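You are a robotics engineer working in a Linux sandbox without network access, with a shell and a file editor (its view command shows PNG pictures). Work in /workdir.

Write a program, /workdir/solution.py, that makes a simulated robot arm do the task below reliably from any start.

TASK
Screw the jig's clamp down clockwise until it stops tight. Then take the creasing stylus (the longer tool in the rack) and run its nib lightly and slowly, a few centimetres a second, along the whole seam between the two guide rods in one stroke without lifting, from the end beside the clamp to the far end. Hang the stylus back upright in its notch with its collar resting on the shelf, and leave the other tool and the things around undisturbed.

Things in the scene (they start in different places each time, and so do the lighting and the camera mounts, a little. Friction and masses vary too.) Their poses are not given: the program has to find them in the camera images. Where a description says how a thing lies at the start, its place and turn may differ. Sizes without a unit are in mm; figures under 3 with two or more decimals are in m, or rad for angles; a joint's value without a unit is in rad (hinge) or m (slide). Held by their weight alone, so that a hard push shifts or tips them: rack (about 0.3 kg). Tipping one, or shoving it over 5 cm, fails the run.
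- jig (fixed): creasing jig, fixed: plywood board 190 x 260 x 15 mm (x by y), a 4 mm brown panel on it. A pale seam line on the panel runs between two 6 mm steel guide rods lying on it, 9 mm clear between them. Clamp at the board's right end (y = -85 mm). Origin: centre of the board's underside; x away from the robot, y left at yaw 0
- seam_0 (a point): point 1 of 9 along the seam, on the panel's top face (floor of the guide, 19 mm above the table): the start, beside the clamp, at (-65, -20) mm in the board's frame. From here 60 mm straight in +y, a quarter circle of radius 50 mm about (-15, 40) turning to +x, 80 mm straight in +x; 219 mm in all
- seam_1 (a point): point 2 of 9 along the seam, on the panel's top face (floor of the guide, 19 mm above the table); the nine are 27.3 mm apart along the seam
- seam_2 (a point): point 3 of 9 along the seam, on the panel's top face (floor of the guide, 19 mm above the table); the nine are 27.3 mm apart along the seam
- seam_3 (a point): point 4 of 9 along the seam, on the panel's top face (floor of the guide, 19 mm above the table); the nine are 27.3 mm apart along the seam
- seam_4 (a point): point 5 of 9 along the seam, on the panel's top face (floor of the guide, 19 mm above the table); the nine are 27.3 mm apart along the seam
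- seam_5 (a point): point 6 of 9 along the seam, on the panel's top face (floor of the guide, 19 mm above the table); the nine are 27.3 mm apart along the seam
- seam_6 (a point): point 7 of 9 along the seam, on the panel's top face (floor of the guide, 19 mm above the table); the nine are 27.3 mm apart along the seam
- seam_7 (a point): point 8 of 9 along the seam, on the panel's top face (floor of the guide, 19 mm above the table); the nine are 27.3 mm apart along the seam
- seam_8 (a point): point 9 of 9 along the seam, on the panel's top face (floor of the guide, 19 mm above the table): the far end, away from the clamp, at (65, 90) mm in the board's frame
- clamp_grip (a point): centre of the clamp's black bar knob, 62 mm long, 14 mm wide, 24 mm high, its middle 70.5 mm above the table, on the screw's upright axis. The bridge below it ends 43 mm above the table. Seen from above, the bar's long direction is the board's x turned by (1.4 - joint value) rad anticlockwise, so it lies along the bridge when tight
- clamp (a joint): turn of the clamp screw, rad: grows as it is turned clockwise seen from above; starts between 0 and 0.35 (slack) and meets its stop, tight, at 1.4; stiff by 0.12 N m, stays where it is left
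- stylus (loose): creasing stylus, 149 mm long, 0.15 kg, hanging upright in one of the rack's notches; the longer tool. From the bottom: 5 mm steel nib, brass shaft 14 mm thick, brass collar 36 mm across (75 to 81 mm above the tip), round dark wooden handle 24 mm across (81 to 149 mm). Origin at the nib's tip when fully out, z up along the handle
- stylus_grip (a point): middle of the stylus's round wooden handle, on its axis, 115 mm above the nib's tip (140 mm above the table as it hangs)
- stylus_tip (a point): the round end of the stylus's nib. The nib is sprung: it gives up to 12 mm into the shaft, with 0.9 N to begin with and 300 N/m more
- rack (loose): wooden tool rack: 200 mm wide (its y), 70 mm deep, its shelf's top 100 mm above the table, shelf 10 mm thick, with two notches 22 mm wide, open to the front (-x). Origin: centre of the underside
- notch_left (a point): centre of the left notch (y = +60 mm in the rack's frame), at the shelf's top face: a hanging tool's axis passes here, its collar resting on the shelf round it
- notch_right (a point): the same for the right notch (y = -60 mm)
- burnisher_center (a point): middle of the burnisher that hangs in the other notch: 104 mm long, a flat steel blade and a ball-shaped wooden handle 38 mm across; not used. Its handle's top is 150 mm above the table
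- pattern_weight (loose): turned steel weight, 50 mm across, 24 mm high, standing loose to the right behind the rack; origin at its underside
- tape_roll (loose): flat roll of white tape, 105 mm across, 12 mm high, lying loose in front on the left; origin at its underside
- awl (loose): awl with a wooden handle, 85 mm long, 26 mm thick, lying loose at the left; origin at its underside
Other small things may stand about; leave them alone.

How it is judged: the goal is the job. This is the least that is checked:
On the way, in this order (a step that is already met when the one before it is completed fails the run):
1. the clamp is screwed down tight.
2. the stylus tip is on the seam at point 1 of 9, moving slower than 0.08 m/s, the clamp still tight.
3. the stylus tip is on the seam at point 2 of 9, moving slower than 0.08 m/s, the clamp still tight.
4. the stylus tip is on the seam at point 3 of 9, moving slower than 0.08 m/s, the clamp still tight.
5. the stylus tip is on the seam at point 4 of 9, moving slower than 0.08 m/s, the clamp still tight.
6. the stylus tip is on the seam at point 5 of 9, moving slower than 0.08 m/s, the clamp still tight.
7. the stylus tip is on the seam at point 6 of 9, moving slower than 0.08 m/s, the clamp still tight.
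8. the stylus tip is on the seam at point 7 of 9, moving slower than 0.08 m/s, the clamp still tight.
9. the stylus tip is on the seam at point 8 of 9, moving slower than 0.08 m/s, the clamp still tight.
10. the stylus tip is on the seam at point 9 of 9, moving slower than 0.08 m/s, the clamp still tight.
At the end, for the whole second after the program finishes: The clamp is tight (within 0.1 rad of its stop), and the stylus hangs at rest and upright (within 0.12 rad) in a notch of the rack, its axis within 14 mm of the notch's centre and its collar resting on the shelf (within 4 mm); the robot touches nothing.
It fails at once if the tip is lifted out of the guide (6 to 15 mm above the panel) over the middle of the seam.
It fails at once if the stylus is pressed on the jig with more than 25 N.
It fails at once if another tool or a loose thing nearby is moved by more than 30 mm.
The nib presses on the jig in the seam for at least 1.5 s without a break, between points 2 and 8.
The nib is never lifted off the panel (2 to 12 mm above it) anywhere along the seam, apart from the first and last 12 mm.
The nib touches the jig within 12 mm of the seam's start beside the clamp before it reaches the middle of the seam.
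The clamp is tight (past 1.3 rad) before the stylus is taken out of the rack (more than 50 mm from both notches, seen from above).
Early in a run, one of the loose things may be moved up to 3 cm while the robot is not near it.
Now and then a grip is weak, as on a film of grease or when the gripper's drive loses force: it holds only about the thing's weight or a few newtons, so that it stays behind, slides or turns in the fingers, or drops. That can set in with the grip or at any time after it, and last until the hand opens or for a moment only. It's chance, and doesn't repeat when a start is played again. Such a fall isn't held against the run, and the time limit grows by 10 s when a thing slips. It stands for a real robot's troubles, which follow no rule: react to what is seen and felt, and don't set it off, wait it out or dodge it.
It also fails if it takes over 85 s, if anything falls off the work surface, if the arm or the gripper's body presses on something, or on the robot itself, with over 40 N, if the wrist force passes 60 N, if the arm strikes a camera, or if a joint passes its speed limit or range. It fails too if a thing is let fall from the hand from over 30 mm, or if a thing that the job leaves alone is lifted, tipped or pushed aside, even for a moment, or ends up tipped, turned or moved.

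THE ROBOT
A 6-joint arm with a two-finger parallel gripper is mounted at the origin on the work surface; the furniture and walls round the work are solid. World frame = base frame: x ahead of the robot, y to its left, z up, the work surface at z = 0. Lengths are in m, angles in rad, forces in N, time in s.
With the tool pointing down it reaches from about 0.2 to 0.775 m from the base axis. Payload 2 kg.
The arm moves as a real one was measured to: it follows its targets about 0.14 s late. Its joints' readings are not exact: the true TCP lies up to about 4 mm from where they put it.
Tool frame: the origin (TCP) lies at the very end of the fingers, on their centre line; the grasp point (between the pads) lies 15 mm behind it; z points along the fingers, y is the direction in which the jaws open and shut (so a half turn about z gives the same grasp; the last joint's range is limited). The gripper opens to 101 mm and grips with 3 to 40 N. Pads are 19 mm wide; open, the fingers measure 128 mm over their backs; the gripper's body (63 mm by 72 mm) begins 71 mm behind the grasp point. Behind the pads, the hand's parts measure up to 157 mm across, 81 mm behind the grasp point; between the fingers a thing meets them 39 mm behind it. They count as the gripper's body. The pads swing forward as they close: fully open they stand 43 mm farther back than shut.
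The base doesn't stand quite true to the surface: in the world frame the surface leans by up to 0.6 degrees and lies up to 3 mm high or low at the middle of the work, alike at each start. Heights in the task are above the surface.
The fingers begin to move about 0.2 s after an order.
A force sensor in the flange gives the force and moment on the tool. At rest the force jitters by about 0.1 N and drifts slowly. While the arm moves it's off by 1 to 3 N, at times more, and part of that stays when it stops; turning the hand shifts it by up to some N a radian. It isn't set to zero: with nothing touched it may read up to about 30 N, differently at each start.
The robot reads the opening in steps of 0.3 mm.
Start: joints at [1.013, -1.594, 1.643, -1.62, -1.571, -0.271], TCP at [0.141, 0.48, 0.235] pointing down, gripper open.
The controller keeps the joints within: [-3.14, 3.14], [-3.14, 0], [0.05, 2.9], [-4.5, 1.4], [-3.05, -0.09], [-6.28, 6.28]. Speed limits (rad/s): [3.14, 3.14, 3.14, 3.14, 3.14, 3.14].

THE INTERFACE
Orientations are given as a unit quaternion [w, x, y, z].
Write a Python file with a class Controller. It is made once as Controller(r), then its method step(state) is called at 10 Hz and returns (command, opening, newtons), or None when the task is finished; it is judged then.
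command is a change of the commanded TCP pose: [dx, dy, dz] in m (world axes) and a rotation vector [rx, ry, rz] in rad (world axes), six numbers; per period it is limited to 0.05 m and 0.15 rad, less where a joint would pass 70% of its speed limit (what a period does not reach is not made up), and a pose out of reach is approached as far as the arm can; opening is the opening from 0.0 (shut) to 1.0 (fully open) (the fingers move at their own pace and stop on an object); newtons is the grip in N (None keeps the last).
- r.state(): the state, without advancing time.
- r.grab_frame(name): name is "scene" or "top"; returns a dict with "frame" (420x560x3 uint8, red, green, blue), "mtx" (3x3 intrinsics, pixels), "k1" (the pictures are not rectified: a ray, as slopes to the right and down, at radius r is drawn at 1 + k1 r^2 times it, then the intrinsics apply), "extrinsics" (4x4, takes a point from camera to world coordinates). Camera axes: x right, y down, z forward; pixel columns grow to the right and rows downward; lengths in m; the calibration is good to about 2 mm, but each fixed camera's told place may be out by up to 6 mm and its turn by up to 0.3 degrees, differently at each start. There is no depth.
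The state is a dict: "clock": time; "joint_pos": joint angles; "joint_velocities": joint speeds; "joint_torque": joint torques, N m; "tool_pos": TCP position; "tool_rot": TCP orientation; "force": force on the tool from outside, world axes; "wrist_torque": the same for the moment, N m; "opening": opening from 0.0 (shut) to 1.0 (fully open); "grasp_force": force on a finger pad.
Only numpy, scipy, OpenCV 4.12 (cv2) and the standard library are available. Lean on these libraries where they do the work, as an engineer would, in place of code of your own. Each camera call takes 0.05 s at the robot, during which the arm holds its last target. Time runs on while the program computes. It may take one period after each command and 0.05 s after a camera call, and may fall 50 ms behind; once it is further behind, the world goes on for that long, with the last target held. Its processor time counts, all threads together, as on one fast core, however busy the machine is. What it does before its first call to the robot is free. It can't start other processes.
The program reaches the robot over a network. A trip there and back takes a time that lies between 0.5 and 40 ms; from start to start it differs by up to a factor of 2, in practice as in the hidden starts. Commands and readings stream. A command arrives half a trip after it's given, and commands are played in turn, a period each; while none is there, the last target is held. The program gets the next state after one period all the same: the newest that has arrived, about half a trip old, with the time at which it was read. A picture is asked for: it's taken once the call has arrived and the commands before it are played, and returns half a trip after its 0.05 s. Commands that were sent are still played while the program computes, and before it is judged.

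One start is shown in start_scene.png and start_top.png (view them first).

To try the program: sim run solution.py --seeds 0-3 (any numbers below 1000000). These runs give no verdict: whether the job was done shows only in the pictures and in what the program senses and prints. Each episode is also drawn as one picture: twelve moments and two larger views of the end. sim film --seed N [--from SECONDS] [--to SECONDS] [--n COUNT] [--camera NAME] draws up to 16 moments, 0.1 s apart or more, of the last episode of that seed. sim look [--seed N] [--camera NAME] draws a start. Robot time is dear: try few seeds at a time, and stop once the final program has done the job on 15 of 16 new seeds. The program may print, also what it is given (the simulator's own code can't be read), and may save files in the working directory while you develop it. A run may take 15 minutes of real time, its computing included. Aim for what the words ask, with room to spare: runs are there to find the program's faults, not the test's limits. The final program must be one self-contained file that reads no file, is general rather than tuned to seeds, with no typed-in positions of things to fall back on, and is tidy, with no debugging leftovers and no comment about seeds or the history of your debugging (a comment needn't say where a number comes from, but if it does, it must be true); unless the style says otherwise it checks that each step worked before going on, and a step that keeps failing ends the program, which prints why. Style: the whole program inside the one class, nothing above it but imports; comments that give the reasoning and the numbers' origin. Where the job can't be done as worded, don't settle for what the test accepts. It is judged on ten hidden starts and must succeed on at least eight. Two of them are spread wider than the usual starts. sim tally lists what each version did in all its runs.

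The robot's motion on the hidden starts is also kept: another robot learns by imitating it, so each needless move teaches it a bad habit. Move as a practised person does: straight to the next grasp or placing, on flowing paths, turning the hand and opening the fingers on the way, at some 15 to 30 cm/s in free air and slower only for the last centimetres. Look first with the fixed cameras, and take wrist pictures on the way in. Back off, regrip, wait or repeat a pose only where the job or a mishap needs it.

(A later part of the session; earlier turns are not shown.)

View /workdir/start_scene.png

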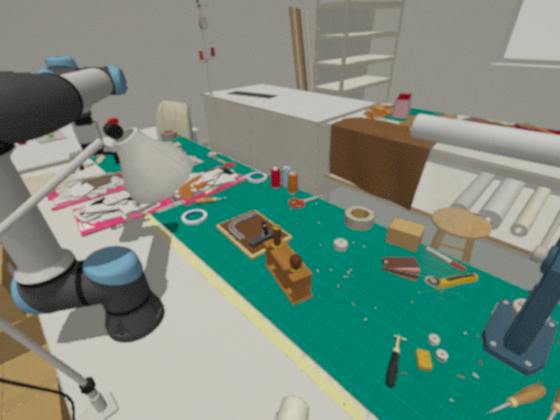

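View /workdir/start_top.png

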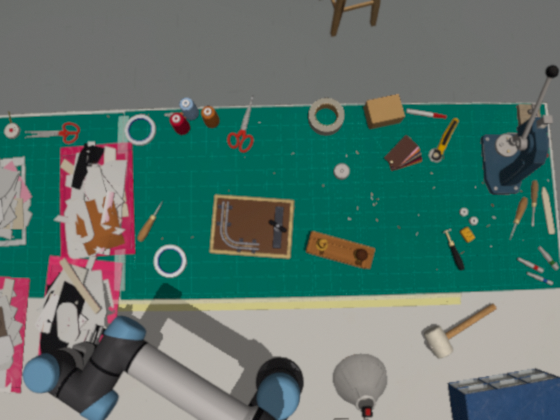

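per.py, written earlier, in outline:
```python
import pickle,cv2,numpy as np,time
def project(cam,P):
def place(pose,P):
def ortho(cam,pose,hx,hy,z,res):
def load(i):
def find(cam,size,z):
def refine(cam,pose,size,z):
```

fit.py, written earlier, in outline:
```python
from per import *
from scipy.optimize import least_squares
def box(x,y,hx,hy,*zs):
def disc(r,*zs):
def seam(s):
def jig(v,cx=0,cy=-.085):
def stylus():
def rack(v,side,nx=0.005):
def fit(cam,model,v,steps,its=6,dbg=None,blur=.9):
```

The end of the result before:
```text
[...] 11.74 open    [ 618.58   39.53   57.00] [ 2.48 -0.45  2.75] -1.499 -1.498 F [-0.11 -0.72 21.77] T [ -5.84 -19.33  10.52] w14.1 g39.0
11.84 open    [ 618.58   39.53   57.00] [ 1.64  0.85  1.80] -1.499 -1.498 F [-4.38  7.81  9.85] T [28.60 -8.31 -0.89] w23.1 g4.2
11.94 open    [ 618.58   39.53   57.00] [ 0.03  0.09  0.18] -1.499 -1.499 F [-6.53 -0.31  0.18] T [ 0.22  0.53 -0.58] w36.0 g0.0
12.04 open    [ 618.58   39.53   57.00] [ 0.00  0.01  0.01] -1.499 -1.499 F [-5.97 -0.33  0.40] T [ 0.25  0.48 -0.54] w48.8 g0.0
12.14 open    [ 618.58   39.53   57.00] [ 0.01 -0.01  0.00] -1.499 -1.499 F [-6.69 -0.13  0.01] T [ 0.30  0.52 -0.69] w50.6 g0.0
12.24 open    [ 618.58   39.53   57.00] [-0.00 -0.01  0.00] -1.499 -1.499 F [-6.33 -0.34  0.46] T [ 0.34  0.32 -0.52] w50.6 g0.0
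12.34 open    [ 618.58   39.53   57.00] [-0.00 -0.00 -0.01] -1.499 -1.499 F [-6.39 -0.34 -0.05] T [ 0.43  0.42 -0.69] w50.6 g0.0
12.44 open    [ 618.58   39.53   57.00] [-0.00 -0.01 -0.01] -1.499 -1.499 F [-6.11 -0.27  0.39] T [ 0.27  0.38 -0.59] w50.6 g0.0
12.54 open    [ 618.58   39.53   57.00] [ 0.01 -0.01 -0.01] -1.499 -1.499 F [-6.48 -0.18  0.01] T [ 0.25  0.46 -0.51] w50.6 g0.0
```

View /workdir/pics/film_26_0.png

```bash
cd /workdir; cat > an.py <<'E'
import pickle,sys,glob,numpy as np,cv2
from scipy.spatial.transform import Rotation as Ro
np.set_printoptions(precision=2,suppress=True,linewidth=220)
for f in sorted(glob.glob('logs/*')):
    L,F=pickle.load(open(f,'rb'))
    for sl in(L[:1],[l for l in L if l['tag']=='rest'],L[-5:]):
        R=Ro.from_quat(sl[0]['tool_rot'],scalar_first=True).inv()
        print(R.apply(np.mean([l['force'] for l in sl],0)),R.apply(np.mean([l['wrist_torque'] for l in sl],0)),np.mean([l['force'] for l in sl],0))
from per import *
o=[]
for i in range(24):
    c=load(i);j=find(c['top'],(.19,.26),.015)
    if len(o)<8:
        import fit
        v=fit.fit(c['scene'],fit.jig,fit.fit(c['top'],fit.jig,[*j[1:],1.22],[.001,.001,.01,.05])[0],[.001,.001,.01,.05],12)[0]
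        u=project(c['scene'],place(v,[0,-.085,.055]))
        o.append(cv2.resize(cv2.getRectSubPix(c['scene']['frame'],(36,36),tuple(u)),None,fx=11,fy=11,interpolation=cv2.INTER_LANCZOS4)[...,::-1])
cv2.imwrite('s.png',np.vstack([np.hstack(o[:4]),np.hstack(o[4:])]))
E
python3 an.py
```

View /workdir/s.png

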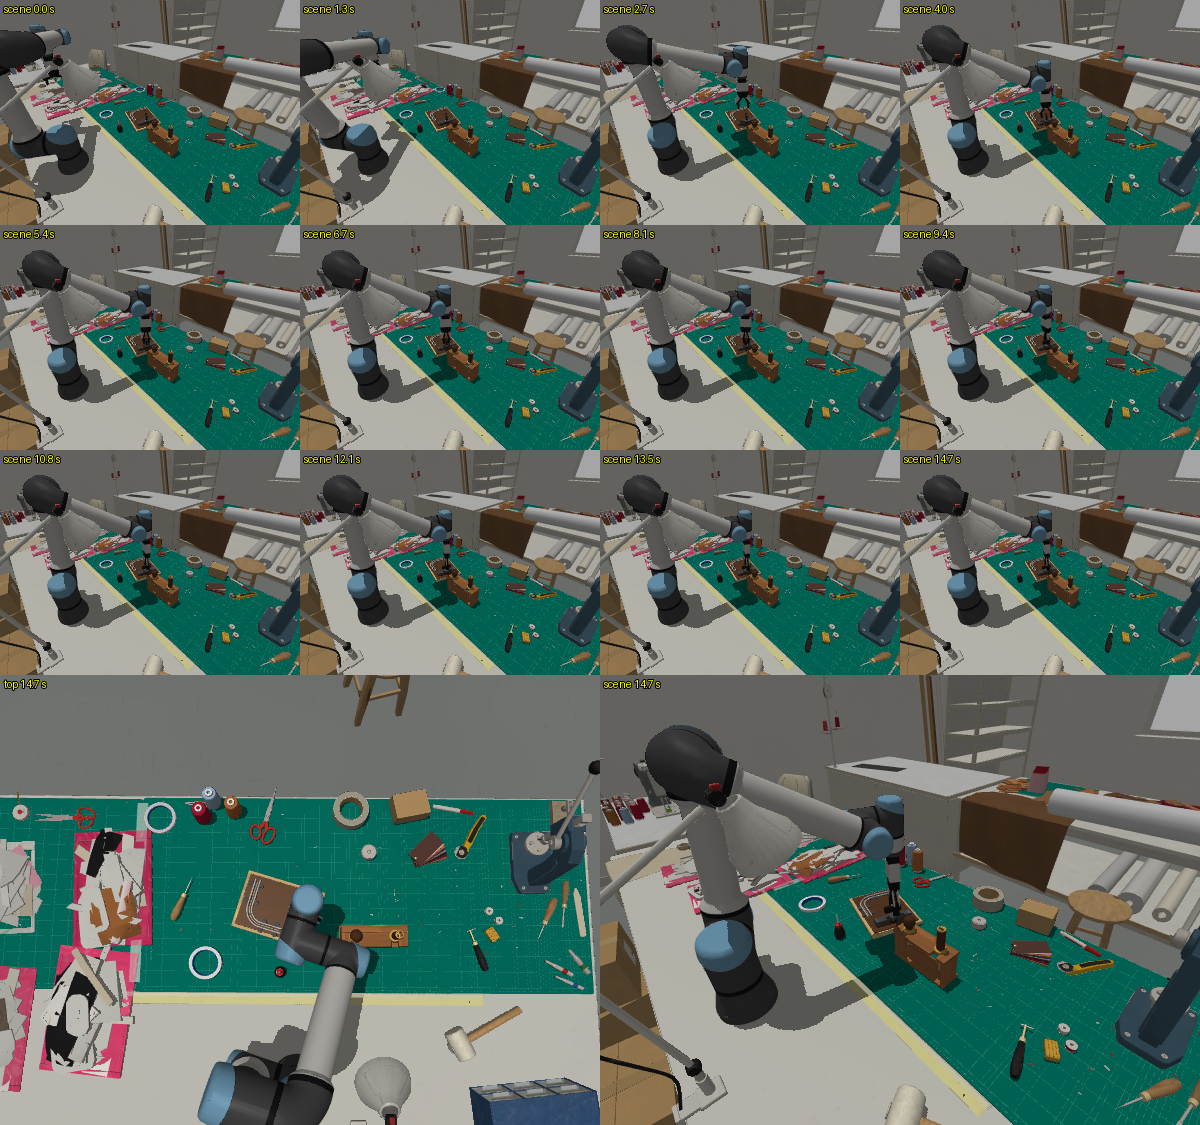

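```text
[5.74 1.51 8.44] [-0.13  0.17  0.06] [ 3.07  5.07 -8.44]
[6.53 2.19 8.71] [-0.15  0.2   0.07] [ 5.68  3.88 -8.71]
[12.29  1.27  8.98] [-0.13  0.4   0.11] [10.16 -7.03 -8.98]
[-5.06  2.04  2.19] [ 0.01 -0.05  0.05] [ 0.53 -5.43 -2.19]
[-3.69  2.02  2.9 ] [-0.   -0.07  0.05] [ 1.33 -3.99 -2.9 ]
[-6.27  5.25  2.03] [-0.01 -0.07  0.11] [-5.87 -5.68 -2.03]
```

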